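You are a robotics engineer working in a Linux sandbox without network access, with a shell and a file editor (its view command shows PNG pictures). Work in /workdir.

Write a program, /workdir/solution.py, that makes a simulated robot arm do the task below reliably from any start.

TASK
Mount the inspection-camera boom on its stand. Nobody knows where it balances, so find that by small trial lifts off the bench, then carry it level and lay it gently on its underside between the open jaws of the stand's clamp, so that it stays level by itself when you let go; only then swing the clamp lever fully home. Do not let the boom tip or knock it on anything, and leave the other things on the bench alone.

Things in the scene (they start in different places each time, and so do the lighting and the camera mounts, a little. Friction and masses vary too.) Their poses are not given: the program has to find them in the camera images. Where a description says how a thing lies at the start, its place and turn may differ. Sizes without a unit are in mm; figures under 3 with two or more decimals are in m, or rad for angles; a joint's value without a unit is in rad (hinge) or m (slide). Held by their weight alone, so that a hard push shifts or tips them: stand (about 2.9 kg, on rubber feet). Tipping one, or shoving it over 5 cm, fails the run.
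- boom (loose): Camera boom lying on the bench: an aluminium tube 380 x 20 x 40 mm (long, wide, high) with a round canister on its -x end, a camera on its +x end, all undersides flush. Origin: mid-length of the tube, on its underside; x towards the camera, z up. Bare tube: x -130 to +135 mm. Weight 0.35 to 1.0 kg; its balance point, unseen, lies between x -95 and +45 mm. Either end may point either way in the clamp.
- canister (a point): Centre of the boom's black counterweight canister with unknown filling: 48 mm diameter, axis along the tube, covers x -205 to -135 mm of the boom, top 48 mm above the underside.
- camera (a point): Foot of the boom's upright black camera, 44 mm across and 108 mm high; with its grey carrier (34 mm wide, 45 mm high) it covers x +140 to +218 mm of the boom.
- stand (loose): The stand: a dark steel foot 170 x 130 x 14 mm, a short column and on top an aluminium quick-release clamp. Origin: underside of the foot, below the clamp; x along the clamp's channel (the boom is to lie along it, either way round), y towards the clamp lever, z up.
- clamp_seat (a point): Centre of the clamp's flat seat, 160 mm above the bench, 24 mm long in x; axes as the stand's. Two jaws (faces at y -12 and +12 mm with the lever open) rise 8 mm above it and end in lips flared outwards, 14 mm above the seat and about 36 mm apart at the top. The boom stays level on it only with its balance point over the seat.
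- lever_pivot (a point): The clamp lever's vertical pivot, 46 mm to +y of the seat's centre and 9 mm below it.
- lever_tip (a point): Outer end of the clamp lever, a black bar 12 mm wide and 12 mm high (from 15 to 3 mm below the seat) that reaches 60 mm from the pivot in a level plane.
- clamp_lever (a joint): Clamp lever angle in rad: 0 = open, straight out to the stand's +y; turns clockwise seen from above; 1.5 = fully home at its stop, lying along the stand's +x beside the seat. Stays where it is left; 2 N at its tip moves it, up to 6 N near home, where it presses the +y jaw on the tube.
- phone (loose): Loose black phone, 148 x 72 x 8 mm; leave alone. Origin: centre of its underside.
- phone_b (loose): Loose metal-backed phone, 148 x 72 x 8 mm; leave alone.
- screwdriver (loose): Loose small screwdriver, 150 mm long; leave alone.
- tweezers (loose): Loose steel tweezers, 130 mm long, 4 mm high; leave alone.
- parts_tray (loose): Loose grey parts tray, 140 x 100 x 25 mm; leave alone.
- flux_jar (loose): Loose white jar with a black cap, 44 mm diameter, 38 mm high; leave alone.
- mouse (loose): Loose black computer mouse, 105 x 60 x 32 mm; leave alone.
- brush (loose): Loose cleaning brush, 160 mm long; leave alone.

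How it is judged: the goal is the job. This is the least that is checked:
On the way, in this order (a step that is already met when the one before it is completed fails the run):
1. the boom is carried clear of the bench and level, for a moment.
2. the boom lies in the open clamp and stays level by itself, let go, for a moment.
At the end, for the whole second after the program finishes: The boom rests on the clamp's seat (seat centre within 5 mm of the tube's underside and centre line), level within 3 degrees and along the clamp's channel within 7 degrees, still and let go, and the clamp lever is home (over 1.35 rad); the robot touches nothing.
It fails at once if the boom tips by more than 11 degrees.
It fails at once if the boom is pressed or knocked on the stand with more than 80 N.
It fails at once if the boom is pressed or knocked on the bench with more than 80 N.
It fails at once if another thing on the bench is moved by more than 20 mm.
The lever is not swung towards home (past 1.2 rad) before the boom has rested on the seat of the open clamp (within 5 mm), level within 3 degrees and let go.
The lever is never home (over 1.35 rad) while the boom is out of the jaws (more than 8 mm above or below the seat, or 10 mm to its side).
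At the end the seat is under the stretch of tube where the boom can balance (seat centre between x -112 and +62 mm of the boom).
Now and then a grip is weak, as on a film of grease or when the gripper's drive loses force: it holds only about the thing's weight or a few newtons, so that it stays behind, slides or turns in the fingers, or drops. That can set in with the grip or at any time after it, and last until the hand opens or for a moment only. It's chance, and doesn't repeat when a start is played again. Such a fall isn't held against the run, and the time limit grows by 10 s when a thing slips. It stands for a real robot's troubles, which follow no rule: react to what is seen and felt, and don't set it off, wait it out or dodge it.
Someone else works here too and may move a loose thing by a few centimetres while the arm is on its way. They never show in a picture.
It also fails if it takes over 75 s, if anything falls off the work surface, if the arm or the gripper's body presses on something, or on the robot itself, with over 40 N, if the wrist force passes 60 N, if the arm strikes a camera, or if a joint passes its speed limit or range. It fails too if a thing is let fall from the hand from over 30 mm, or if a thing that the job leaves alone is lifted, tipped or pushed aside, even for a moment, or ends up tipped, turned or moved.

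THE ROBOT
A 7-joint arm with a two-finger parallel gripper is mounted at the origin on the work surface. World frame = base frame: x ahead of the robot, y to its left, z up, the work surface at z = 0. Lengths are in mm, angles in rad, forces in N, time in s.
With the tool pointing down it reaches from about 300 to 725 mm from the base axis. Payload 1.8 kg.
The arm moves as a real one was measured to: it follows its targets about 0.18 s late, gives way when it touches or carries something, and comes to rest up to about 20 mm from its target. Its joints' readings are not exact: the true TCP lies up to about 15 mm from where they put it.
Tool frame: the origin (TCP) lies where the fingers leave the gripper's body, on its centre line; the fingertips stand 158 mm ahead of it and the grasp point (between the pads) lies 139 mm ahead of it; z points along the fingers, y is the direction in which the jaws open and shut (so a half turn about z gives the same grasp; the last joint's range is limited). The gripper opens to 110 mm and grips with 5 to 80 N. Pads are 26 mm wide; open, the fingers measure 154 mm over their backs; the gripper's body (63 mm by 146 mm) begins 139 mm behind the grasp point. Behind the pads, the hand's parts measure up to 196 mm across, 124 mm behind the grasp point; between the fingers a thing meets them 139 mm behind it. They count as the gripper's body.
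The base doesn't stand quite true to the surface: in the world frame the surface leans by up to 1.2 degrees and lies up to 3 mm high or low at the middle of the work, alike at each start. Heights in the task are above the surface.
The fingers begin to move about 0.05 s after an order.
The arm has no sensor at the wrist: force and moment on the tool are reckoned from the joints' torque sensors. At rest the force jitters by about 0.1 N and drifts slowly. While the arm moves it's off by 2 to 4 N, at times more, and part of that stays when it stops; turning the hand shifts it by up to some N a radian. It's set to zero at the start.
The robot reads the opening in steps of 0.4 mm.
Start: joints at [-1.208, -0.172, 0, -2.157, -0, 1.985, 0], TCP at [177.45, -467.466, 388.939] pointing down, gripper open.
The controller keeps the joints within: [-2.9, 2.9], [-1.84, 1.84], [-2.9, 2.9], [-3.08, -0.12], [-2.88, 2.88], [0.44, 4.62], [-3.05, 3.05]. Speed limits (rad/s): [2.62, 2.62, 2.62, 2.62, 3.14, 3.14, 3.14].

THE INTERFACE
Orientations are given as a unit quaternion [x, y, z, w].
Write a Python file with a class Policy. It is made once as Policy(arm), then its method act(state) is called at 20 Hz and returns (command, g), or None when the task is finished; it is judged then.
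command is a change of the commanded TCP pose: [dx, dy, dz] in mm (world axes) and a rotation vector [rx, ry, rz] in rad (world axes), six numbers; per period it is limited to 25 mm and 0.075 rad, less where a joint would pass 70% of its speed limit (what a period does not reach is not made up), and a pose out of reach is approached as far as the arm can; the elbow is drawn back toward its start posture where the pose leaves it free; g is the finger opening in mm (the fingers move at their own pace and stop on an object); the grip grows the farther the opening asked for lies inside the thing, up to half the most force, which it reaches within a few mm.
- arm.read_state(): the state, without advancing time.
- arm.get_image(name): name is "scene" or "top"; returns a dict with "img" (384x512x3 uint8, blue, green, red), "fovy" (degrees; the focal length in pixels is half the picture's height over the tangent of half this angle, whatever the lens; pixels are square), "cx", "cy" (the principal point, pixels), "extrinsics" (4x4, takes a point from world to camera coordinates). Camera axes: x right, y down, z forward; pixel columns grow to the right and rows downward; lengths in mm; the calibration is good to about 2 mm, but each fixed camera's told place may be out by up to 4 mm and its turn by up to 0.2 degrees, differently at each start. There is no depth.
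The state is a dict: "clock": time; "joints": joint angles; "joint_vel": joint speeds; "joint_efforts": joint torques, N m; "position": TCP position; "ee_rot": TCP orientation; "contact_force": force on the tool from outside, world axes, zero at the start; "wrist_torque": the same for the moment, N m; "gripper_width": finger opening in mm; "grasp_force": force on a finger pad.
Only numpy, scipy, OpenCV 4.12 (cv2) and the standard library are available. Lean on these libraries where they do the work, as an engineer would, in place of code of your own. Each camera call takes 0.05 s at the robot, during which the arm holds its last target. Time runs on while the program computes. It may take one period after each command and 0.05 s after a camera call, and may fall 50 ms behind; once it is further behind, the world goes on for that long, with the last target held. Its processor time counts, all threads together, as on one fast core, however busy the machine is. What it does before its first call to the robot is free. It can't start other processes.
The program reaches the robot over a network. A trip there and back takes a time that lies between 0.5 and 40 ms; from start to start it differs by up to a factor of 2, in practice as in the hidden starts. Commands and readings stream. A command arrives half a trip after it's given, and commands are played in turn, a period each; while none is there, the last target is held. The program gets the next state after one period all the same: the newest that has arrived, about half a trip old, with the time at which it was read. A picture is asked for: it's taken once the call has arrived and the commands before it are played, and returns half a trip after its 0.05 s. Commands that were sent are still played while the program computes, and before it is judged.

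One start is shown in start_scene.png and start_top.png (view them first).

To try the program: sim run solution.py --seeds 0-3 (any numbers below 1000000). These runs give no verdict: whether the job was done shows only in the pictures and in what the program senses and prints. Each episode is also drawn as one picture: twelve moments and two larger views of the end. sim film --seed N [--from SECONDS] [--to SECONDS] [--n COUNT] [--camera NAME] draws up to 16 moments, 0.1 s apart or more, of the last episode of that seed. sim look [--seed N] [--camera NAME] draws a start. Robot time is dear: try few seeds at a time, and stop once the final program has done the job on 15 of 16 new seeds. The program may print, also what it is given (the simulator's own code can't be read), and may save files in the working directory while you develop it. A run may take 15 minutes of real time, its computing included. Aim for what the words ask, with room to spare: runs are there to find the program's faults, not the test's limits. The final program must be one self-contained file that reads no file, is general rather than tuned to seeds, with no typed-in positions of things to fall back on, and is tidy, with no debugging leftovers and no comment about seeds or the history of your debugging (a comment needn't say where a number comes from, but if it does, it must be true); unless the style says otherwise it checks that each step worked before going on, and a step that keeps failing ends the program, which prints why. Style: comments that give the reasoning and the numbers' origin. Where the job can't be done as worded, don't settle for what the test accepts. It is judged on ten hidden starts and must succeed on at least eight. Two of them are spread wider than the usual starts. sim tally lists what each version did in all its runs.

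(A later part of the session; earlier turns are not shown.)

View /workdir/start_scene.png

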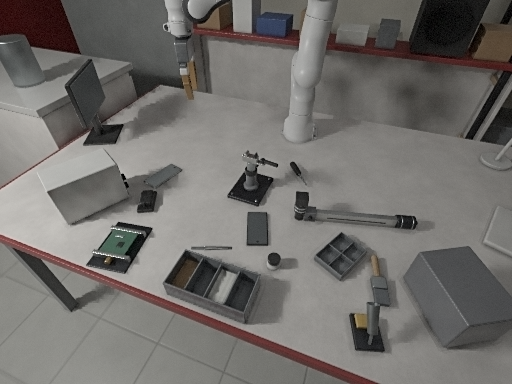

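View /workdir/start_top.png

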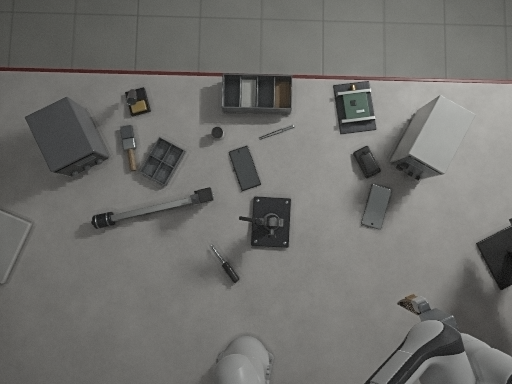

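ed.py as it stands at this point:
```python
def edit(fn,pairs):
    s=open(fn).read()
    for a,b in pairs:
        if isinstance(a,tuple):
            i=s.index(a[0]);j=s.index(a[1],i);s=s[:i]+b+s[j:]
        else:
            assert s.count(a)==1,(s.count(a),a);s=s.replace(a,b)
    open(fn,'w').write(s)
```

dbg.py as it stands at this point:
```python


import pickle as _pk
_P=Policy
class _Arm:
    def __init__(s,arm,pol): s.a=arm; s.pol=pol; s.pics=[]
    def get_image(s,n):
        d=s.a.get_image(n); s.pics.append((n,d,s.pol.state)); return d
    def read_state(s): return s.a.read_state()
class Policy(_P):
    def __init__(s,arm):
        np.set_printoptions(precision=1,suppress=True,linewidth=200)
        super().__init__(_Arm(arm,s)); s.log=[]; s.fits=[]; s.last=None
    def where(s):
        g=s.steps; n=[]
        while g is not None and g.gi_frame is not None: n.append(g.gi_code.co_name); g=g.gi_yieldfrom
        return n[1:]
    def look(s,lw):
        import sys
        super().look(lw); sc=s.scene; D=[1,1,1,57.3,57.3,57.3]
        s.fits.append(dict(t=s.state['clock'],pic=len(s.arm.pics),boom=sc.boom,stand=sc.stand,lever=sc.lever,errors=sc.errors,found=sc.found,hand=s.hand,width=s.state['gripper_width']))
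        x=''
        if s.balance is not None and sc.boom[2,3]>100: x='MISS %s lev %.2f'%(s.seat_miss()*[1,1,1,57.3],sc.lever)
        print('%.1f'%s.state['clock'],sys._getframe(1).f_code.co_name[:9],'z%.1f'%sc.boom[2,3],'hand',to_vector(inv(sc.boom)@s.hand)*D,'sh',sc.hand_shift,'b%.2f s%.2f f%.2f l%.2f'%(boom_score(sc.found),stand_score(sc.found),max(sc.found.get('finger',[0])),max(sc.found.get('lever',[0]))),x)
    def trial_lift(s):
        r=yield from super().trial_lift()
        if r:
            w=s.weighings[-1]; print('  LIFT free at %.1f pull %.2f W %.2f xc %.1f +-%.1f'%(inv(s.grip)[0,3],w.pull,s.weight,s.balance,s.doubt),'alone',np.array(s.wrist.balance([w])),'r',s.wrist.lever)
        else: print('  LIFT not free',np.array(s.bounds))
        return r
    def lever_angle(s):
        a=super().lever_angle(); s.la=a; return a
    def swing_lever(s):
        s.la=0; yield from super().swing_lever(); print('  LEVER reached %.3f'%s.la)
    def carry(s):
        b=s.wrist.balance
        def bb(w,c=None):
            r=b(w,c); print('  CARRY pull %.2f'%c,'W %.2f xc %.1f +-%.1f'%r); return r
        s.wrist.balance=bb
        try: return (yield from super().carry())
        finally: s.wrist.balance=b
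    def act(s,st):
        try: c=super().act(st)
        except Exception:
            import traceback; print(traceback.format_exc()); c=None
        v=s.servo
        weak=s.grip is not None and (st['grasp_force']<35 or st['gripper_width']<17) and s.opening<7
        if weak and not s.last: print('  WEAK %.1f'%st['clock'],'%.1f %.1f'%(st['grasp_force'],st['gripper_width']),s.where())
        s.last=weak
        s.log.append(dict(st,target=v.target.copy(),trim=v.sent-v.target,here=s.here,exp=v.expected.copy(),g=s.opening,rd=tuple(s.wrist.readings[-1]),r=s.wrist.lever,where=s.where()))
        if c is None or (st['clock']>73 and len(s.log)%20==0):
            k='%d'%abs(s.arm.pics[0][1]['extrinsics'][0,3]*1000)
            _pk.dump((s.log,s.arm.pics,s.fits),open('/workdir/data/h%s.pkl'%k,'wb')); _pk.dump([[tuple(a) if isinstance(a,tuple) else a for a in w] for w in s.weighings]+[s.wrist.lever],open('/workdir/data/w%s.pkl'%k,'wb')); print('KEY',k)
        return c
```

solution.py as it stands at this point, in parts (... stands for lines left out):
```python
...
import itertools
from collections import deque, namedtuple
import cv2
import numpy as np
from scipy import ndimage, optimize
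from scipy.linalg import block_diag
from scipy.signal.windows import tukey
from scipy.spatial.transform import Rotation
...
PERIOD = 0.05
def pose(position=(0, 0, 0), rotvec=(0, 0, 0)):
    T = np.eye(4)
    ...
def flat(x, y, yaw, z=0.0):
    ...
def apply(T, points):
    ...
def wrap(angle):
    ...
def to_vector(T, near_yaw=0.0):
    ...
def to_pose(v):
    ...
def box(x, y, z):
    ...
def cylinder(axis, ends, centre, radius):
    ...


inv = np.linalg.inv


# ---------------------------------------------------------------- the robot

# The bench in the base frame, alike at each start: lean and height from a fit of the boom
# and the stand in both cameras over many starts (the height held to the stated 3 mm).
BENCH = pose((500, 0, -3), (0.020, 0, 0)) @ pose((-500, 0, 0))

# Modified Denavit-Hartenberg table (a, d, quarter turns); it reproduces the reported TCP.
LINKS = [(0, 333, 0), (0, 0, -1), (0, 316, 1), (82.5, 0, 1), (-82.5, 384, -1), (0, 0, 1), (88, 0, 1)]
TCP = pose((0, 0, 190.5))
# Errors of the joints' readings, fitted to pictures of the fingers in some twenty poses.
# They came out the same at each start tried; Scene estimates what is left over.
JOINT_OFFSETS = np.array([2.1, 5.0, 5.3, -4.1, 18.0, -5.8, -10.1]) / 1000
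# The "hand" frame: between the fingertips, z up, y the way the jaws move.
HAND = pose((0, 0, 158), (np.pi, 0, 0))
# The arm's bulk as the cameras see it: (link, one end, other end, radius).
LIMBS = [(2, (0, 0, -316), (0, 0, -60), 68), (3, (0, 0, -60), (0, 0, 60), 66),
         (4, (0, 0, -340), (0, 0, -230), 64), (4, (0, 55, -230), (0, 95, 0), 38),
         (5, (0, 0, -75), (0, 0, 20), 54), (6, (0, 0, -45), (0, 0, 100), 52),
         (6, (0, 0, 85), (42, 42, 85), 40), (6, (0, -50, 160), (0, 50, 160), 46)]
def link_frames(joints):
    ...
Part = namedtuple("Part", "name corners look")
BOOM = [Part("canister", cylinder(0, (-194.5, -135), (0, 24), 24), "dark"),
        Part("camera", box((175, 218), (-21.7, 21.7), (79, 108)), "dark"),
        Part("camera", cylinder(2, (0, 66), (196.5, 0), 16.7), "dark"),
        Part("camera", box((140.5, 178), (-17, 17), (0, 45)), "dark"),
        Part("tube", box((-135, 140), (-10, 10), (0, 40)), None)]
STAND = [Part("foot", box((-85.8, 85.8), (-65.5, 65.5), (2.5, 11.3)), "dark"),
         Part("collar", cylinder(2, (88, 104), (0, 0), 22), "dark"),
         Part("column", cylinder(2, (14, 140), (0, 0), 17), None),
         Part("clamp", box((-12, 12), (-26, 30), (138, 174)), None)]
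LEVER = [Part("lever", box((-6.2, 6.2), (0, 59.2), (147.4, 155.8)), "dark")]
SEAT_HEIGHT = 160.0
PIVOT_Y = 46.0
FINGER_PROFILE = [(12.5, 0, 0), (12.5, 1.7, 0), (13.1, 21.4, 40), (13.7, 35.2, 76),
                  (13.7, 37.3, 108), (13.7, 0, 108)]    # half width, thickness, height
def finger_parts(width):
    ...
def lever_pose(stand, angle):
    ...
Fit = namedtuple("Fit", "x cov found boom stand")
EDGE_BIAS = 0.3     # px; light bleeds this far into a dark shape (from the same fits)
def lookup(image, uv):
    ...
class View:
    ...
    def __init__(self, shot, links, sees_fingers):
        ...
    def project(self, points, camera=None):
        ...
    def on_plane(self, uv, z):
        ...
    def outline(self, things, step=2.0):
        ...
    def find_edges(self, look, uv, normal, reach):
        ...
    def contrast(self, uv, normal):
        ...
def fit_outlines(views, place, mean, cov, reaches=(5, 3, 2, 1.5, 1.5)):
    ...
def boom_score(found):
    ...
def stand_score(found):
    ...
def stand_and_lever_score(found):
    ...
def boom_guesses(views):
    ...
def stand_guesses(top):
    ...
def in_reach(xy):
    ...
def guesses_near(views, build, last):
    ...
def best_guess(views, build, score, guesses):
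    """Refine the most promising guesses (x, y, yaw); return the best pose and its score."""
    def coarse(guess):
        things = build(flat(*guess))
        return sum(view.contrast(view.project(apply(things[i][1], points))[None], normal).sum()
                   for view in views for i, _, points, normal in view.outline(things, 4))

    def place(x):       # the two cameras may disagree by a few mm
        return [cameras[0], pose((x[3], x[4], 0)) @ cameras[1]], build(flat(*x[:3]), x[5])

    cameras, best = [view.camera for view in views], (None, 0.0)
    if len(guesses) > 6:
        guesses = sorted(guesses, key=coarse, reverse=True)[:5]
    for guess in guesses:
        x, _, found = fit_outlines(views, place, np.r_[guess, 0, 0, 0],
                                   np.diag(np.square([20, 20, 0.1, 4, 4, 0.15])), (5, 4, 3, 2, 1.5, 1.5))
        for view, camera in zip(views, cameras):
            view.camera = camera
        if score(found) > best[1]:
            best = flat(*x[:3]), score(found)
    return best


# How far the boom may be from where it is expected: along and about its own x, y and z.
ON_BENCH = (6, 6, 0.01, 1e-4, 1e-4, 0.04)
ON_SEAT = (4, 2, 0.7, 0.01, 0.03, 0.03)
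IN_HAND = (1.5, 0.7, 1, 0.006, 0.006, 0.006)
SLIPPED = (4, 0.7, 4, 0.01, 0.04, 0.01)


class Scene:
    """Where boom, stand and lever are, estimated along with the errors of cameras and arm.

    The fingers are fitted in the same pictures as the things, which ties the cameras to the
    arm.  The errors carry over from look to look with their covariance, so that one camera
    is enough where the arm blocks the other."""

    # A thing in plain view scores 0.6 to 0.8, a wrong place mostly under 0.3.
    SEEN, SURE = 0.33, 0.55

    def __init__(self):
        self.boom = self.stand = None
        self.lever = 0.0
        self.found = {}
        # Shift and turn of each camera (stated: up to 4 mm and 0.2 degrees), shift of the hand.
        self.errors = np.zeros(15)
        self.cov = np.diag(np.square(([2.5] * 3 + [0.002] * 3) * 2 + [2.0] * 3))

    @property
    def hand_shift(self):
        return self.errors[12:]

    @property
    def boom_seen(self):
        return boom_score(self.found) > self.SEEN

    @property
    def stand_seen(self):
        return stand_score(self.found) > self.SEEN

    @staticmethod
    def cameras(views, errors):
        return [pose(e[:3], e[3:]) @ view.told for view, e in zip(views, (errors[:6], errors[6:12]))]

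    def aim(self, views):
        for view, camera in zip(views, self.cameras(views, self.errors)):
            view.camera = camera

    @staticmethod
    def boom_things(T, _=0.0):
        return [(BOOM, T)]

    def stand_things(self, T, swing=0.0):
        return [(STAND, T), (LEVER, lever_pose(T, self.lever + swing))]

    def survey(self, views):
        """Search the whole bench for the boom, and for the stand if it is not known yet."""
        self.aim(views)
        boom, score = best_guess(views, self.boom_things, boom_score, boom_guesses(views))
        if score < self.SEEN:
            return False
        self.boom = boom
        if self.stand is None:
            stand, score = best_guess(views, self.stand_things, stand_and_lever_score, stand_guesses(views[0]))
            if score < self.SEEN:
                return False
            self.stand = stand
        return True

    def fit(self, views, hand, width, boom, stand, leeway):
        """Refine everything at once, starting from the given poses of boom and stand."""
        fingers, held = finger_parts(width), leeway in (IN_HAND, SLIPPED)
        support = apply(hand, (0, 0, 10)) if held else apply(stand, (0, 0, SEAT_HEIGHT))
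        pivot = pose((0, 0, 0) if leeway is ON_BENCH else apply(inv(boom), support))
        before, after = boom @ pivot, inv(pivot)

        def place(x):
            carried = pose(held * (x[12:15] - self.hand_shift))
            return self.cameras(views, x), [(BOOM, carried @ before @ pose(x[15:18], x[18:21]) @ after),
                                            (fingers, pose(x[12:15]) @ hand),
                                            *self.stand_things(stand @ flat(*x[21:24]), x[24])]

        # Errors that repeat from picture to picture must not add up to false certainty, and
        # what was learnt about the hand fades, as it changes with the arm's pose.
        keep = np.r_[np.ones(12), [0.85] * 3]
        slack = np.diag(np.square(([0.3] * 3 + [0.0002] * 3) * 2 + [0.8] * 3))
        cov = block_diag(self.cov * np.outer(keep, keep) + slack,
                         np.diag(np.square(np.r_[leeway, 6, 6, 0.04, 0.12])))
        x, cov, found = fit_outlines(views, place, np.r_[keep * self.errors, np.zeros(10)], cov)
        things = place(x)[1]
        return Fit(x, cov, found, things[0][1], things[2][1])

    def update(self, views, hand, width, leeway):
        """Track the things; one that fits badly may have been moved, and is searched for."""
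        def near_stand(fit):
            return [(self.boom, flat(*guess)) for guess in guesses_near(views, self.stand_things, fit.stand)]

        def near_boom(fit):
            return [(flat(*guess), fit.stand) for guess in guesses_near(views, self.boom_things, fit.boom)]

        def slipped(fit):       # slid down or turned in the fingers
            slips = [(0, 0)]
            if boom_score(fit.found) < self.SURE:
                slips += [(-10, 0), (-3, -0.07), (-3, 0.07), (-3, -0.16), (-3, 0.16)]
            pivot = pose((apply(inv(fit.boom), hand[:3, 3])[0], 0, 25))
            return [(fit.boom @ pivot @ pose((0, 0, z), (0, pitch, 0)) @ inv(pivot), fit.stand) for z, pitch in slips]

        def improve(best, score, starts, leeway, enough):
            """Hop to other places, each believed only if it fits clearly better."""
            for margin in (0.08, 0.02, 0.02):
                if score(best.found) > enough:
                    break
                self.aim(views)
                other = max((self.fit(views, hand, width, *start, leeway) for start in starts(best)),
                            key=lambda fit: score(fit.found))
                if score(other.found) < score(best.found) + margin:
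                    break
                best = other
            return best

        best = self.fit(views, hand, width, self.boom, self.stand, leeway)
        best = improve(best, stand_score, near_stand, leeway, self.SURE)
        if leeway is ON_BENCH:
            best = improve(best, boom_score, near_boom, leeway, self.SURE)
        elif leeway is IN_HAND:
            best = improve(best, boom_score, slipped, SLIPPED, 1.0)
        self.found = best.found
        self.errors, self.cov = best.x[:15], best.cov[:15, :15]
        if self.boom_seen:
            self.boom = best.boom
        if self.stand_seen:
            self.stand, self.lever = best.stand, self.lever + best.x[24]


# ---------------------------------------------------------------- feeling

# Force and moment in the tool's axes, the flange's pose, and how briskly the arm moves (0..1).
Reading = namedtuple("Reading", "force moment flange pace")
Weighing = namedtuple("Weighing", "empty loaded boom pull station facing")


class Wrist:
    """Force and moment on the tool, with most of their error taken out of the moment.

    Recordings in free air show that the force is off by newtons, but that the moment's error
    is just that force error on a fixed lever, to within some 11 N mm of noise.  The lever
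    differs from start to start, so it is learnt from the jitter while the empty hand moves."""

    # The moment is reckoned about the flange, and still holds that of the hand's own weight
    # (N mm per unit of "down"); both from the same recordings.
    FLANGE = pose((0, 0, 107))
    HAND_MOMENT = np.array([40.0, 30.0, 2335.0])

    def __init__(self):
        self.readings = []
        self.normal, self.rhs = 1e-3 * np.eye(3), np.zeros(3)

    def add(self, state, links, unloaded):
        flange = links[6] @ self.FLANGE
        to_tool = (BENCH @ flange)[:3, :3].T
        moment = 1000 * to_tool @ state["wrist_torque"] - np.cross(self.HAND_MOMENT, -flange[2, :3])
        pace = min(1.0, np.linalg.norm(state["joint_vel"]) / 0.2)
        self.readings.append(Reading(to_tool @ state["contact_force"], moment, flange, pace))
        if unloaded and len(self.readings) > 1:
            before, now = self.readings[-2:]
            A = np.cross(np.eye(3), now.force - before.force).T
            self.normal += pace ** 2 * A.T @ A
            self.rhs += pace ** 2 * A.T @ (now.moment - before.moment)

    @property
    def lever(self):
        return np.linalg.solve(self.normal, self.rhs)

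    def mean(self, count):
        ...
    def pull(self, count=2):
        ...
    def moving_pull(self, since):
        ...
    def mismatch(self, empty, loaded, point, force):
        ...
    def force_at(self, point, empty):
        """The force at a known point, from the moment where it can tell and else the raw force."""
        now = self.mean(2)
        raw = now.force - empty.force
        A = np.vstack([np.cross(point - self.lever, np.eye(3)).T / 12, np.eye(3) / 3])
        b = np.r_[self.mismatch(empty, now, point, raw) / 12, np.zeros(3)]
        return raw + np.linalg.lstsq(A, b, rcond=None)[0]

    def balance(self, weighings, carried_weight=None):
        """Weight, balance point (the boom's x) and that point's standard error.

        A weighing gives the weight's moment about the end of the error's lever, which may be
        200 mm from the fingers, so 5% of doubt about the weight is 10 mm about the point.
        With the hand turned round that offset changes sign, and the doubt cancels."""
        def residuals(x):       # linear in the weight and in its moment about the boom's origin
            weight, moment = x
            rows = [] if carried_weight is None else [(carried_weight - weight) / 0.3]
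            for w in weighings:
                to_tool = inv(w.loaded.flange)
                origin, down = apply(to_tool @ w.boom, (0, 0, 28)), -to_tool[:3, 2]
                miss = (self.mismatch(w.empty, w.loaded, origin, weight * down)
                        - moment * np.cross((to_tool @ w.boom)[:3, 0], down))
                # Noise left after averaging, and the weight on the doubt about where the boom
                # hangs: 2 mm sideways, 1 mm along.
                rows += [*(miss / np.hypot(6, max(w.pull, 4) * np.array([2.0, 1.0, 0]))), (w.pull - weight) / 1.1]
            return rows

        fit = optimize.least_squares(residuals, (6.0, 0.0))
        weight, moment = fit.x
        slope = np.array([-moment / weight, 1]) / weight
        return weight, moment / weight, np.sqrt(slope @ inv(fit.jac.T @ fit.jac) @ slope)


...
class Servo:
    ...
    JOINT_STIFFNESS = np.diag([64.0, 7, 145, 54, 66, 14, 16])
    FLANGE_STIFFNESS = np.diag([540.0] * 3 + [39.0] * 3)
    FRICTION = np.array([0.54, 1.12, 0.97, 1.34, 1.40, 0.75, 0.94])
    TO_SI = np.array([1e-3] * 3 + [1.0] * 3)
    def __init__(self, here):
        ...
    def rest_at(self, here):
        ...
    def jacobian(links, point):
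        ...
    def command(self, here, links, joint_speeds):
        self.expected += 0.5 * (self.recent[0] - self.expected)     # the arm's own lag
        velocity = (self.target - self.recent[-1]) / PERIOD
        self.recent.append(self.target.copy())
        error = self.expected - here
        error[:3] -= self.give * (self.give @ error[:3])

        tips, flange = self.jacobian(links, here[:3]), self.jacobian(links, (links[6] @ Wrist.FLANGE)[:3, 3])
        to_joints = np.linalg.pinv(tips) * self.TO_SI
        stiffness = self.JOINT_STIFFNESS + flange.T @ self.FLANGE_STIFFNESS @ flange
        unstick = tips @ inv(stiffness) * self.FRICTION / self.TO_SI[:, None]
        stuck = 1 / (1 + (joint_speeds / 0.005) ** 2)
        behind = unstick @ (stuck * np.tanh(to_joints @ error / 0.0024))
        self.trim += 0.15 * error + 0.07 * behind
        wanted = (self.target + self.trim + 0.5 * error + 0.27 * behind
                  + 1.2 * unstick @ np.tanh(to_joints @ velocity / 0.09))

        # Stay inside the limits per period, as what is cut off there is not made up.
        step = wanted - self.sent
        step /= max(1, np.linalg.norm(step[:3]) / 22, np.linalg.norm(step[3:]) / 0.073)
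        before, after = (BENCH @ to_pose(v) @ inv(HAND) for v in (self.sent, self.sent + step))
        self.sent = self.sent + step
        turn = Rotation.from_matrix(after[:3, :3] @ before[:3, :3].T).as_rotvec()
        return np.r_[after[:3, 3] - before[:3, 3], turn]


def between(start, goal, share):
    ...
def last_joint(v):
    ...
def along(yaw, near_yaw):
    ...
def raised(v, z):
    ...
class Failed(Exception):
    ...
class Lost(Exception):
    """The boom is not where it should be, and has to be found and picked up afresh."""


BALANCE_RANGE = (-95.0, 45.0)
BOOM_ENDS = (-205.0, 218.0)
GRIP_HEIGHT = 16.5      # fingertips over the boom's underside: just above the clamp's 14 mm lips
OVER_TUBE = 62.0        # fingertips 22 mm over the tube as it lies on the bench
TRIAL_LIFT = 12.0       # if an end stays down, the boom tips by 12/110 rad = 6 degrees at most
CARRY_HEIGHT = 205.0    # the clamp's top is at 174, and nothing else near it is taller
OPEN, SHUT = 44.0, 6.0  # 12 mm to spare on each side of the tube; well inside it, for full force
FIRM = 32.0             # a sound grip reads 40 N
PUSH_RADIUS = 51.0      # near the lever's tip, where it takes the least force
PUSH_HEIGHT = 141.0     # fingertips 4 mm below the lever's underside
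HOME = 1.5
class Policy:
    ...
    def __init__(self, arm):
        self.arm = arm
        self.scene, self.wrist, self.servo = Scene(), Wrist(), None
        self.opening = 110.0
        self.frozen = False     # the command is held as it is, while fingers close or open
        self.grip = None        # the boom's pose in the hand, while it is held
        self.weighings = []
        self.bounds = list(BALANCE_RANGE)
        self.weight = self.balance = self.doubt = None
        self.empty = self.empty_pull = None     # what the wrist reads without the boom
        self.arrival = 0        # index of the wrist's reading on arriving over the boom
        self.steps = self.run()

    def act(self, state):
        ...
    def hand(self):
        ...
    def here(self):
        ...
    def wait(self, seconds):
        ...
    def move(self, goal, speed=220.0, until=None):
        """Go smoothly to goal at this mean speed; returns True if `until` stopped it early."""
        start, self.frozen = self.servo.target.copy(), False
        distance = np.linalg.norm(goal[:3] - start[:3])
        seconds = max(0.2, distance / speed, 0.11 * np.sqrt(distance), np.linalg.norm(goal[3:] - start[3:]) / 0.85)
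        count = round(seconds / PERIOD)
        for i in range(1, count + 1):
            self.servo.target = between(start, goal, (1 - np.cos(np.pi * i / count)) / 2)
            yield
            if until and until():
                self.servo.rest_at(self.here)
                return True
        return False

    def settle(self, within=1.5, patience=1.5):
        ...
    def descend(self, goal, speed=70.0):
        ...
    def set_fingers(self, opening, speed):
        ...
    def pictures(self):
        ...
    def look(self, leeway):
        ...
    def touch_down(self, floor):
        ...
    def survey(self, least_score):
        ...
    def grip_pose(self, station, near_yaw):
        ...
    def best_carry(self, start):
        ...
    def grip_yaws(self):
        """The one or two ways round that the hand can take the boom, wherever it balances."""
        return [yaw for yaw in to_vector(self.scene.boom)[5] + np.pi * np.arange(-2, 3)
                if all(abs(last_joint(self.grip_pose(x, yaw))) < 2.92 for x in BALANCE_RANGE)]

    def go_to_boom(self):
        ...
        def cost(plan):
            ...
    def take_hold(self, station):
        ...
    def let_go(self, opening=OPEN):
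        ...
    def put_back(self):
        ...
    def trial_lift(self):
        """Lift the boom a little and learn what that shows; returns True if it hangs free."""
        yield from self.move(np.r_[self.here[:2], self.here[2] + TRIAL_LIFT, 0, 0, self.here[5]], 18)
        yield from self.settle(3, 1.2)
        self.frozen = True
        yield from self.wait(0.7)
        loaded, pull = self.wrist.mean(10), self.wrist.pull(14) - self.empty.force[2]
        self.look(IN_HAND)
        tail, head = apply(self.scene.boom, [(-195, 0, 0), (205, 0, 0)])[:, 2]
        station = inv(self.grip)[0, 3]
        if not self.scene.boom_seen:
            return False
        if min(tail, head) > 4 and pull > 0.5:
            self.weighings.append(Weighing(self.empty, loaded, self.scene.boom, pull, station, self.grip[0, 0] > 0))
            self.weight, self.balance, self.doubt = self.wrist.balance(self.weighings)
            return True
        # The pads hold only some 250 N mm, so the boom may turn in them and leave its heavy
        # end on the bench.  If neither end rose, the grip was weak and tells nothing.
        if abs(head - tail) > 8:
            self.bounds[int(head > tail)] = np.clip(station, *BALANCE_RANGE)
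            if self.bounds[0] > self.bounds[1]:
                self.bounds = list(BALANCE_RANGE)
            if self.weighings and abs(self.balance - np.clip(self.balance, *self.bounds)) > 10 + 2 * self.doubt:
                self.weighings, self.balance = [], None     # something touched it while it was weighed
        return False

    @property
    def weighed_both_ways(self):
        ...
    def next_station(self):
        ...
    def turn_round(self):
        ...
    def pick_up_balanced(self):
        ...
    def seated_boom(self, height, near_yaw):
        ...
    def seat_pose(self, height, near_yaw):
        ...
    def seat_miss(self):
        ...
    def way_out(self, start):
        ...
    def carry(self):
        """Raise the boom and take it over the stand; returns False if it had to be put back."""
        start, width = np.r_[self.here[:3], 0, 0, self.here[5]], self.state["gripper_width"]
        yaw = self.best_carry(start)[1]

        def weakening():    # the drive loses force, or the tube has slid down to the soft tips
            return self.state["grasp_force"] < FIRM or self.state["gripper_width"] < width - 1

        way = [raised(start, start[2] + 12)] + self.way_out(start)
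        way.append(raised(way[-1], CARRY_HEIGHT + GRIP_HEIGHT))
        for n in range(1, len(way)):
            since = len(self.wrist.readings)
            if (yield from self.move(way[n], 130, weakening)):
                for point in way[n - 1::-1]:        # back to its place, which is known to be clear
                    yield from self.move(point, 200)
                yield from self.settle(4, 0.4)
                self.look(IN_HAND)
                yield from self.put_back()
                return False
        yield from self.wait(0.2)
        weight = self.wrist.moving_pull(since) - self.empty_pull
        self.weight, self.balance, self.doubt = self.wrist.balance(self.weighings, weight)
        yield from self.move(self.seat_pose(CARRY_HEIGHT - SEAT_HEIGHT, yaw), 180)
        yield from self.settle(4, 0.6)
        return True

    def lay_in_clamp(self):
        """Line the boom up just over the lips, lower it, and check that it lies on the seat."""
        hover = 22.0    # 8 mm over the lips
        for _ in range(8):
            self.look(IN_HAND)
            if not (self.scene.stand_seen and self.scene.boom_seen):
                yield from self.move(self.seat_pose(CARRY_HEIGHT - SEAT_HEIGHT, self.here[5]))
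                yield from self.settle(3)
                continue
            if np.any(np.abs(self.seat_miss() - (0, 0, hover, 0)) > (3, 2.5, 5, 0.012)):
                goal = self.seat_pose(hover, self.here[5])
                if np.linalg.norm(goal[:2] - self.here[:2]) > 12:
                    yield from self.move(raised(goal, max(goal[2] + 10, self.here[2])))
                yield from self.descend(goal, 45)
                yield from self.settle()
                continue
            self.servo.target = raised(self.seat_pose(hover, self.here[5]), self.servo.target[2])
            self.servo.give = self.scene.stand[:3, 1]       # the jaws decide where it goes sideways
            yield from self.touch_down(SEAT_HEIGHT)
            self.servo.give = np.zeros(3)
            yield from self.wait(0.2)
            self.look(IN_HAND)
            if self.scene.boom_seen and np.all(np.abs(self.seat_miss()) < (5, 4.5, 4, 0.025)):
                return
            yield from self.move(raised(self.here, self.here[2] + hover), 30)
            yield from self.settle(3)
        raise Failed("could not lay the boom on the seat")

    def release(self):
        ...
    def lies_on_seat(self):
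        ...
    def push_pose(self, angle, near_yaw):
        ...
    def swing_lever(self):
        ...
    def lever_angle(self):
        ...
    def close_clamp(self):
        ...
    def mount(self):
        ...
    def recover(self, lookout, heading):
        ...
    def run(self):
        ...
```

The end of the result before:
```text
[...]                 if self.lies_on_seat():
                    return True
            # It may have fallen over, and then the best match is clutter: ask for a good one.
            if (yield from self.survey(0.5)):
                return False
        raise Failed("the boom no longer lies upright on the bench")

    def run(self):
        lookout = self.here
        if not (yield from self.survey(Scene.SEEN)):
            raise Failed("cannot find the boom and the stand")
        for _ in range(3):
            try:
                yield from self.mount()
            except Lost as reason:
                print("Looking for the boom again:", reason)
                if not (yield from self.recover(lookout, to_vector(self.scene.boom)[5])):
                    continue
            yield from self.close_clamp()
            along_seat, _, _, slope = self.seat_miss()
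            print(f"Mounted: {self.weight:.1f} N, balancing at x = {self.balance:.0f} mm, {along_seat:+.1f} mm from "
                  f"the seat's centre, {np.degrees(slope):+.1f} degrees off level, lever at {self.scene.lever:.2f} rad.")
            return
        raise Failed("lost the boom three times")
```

```bash
cd /workdir; python3 - <<'E'
from ed import edit
edit('part1.py',[
(("# The bench in the base frame","BENCH ="),'''# The bench in the base frame, stated to be alike at each start.  Calibrated by fitting boom
# and stand in both cameras at many places on it (the height held to the stated 3 mm).
'''),
("# They came out the same at each start tried; Scene estimates what is left over.","# They belong to the arm; what is left of the hand's error is estimated in Scene."),
('''        """Track the things; one that fits badly may have been moved, and is searched for."""
''','''        """Track the things; one that fits badly may have been moved, and is searched for."""

'''),
('''    def boom_things(T, _=0.0):
''','''    def boom_things(T, swing=0.0):
'''),
('''    """Refine the most promising guesses (x, y, yaw); return the best pose and its score."""''','''    """Refine the most promising guesses (x, y, yaw); return the best pose and its score.

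    build(pose, swing) gives the things to fit; `swing` turns the lever, where there is one."""'''),
])
s=open('part2.py').read()
s=s.replace("self.lever","self.error_arm").replace("def lever(self)","def error_arm(self)")
open('part2.py','w').write(s)
edit('part2.py',[
("on a fixed lever, to within some 11 N mm of noise.  The lever\n    differs","on a fixed arm, to within some 11 N mm of noise.  That arm\n    differs"),
("the end of the error's lever","the end of the error's arm"),
("12/110 rad = 6 degrees","12/100 rad = 7 degrees"),
('''        raw = now.force - empty.force
''','''        raw = now.force - empty.force       # good to about 3 N; the moment to 12 N mm
'''),
('''                origin, down = apply(to_tool @ w.boom, (0, 0, 28)), -to_tool[:3, 2]
''','''                # The centre of mass is taken a little above the tube's axis, for the camera.
                origin, down = apply(to_tool @ w.boom, (0, 0, 28)), -to_tool[:3, 2]
'''),
('''        stuck = 1 /''','''        # Integral and proportional terms, a shove for joints that stand still short of their
        # place, and the friction of those that are about to move.
        stuck = 1 /'''),
('''        seconds = max(0.2,''','''        # The last two terms keep to 0.4 m/s^2 and 1.35 rad/s at the peak.
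        seconds = max(0.2,'''),
('''        self.frozen = False     # the command is held as it is, while fingers close or open''','''        self.frozen = False     # the command is held as it is, to weigh or to work the fingers'''),
('''        """The one or two ways round that the hand can take the boom, wherever it balances."""''','''        """The one or two ways round that the hand can take the boom (the last joint ends at 3.05)."""'''),
('''                self.weighings, self.balance = [], None     # something touched it while it was weighed
''','''                self.weighings, self.balance = [], None     # something touched it while it was weighed
        else:
            print("The boom stayed behind; gripping again.")
'''),
('''                for point in way[n - 1::-1]:''','''                print("The grip is growing weak; putting the boom back.")
                for point in way[n - 1::-1]:'''),
('''        yield from self.move(self.seat_pose(CARRY_HEIGHT - SEAT_HEIGHT, yaw), 180)''','''        # From here on the seat is the nearest safe place, whatever the grip does.
        yield from self.move(self.seat_pose(CARRY_HEIGHT - SEAT_HEIGHT, yaw), 180)'''),
('''            if self.scene.boom_seen and np.all(np.abs(self.seat_miss()) < (5,''','''            # Let go only well inside the seat's 12 mm either way, down between the jaws and level.
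            if self.scene.boom_seen and np.all(np.abs(self.seat_miss()) < (5,'''),
])
s=open('dbg.py').read().replace('wrist.lever','wrist.error_arm');open('dbg.py','w').write(s)
E
cat part1.py part2.py > solution.py; awk 'length>120' solution.py; sim run solution.py --seeds 1000-1007 | grep -v printed:
```

```text
                  f"the seat's centre, {np.degrees(slope):+.1f} degrees off level, lever at {self.scene.lever:.2f} rad.")
seed 1000: stopped at 33.66 s: the program stopped with an error, or used up its computing time (33.66 s, 0.62 s of it while the program computed)
  peaks (forces smoothed over 0.04 s; joint_speed as a share of its limit): {'wrist_N': 7.31, 'joint_speed': 0.57}; upsets: ['boom was moved 30 mm at 1.7 s']
    Traceback (most recent call last):
      File "/workdir/solution.py", line 724, in act
        next(self.steps)
        ~~~~^^^^^^^^^^^^
      File "/workdir/solution.py", line 1205, in run
        yield from self.close_clamp()
      File "/workdir/solution.py", line 1157, in close_clamp
        yield from self.swing_lever()
      File "/workdir/solution.py", line 1129, in swing_lever
        reached = self.error_arm_angle()
                  ^^^^^^^^^^^^^^^^^^^^
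    AttributeError: 'Policy' object has no attribute 'error_arm_angle'
seed 1001: stopped at 40.91 s: the program stopped with an error, or used up its computing time (40.91 s, 0.57 s of it while the program computed)
  peaks (forces smoothed over 0.04 s; joint_speed as a share of its limit): {'wrist_N': 8.23, 'joint_speed': 0.46}; upsets: ['boom was moved 31 mm at 3.7 s']
    Traceback (most recent call last):
      File "/workdir/solution.py", line 724, in act
        next(self.steps)
        ~~~~^^^^^^^^^^^^
      File "/workdir/solution.py", line 1205, in run
        yield from self.close_clamp()
      File "/workdir/solution.py", line 1157, in close_clamp
        yield from self.swing_lever()
      File "/workdir/solution.py", line 1129, in swing_lever
        reached = self.error_arm_angle()
                  ^^^^^^^^^^^^^^^^^^^^
    AttributeError: 'Policy' object has no attribute 'error_arm_angle'
seed 1002: stopped at 43.89 s: the program stopped with an error, or used up its computing time (43.89 s, 0.34 s of it while the program computed)
  peaks (forces smoothed over 0.04 s; joint_speed as a share of its limit): {'wrist_N': 9.47, 'joint_speed': 0.45}
    Traceback (most recent call last):
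      File "/workdir/solution.py", line 724, in act
        next(self.steps)
        ~~~~^^^^^^^^^^^^
      File "/workdir/solution.py", line 1205, in run
        yield from self.close_clamp()
      File "/workdir/solution.py", line 1157, in close_clamp
        yield from self.swing_lever()
      File "/workdir/solution.py", line 1129, in swing_lever
        reached = self.error_arm_angle()
                  ^^^^^^^^^^^^^^^^^^^^
    AttributeError: 'Policy' object has no attribute 'error_arm_angle'
seed 1003: stopped at 46.68 s: the program stopped with an error, or used up its computing time (46.68 s, 0.44 s of it while the program computed)
  peaks (forces smoothed over 0.04 s; joint_speed as a share of its limit): {'wrist_N': 9.03, 'joint_speed': 0.46}; upsets: ['boom was moved 34 mm at 2.6 s']
    Traceback (most recent call last):
      File "/workdir/solution.py", line 724, in act
        next(self.steps)
        ~~~~^^^^^^^^^^^^
      File "/workdir/solution.py", line 1205, in run
        yield from self.close_clamp()
      File "/workdir/solution.py", line 1157, in close_clamp
        yield from self.swing_lever()
      File "/workdir/solution.py", line 1129, in swing_lever
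        reached = self.error_arm_angle()
                  ^^^^^^^^^^^^^^^^^^^^
    AttributeError: 'Policy' object has no attribute 'error_arm_angle'
seed 1004: stopped at 37.93 s: the program stopped with an error, or used up its computing time (37.93 s, 0.38 s of it while the program computed)
  peaks (forces smoothed over 0.04 s; joint_speed as a share of its limit): {'wrist_N': 9.67, 'joint_speed': 0.47}; upsets: ['boom was moved 32 mm at 2.4 s']
    Traceback (most recent call last):
      File "/workdir/solution.py", line 724, in act
        next(self.steps)
        ~~~~^^^^^^^^^^^^
      File "/workdir/solution.py", line 1205, in run
        yield from self.close_clamp()
      File "/workdir/solution.py", line 1157, in close_clamp
        yield from self.swing_lever()
      File "/workdir/solution.py", line 1129, in swing_lever
        reached = self.error_arm_angle()
                  ^^^^^^^^^^^^^^^^^^^^
    AttributeError: 'Policy' object has no attribute 'error_arm_angle'
seed 1005: ran (54.69 s, 0.81 s of it while the program computed)
  peaks (forces smoothed over 0.04 s; joint_speed as a share of its limit): {'wrist_N': 9.17, 'joint_speed': 0.46}
    Giving up: could not lay the boom on the seat
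seed 1006: stopped at 34.31 s: the program stopped with an error, or used up its computing time (34.31 s, 0.5 s of it while the program computed)
  peaks (forces smoothed over 0.04 s; joint_speed as a share of its limit): {'wrist_N': 9.62, 'joint_speed': 0.46}; upsets: ['boom was moved 27 mm at 2.7 s']
    Traceback (most recent call last):
      File "/workdir/solution.py", line 724, in act
        next(self.steps)
        ~~~~^^^^^^^^^^^^
      File "/workdir/solution.py", line 1205, in run
        yield from self.close_clamp()
      File "/workdir/solution.py", line 1157, in close_clamp
        yield from self.swing_lever()
      File "/workdir/solution.py", line 1129, in swing_lever
        reached = self.error_arm_angle()
                  ^^^^^^^^^^^^^^^^^^^^
    AttributeError: 'Policy' object has no attribute 'error_arm_angle'
seed 1007: stopped at 34.52 s: the program stopped with an error, or used up its computing time (34.52 s, 0.4 s of it while the program computed)
  peaks (forces smoothed over 0.04 s; joint_speed as a share of its limit): {'wrist_N': 8.91, 'joint_speed': 0.47}; upsets: ['boom was moved 19 mm at 2.6 s']
    Traceback (most recent call last):
      File "/workdir/solution.py", line 724, in act
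        next(self.steps)
        ~~~~^^^^^^^^^^^^
      File "/workdir/solution.py", line 1205, in run
        yield from self.close_clamp()
      File "/workdir/solution.py", line 1157, in close_clamp
        yield from self.swing_lever()
      File "/workdir/solution.py", line 1129, in swing_lever
        reached = self.error_arm_angle()
                  ^^^^^^^^^^^^^^^^^^^^
    AttributeError: 'Policy' object has no attribute 'error_arm_angle'
seed 1000 drawn, picture: /workdir/pics/film_133_1000.png
seed 1001 drawn, picture: /workdir/pics/film_133_1001.png
seed 1002 drawn, picture: /workdir/pics/film_133_1002.png
seed 1003 drawn, picture: /workdir/pics/film_133_1003.png
seed 1004 drawn, picture: /workdir/pics/film_133_1004.png
seed 1005 drawn, picture: /workdir/pics/film_133_1005.png
seed 1006 drawn, picture: /workdir/pics/film_133_1006.png
seed 1007 drawn, picture: /workdir/pics/film_133_1007.png
8 run
```

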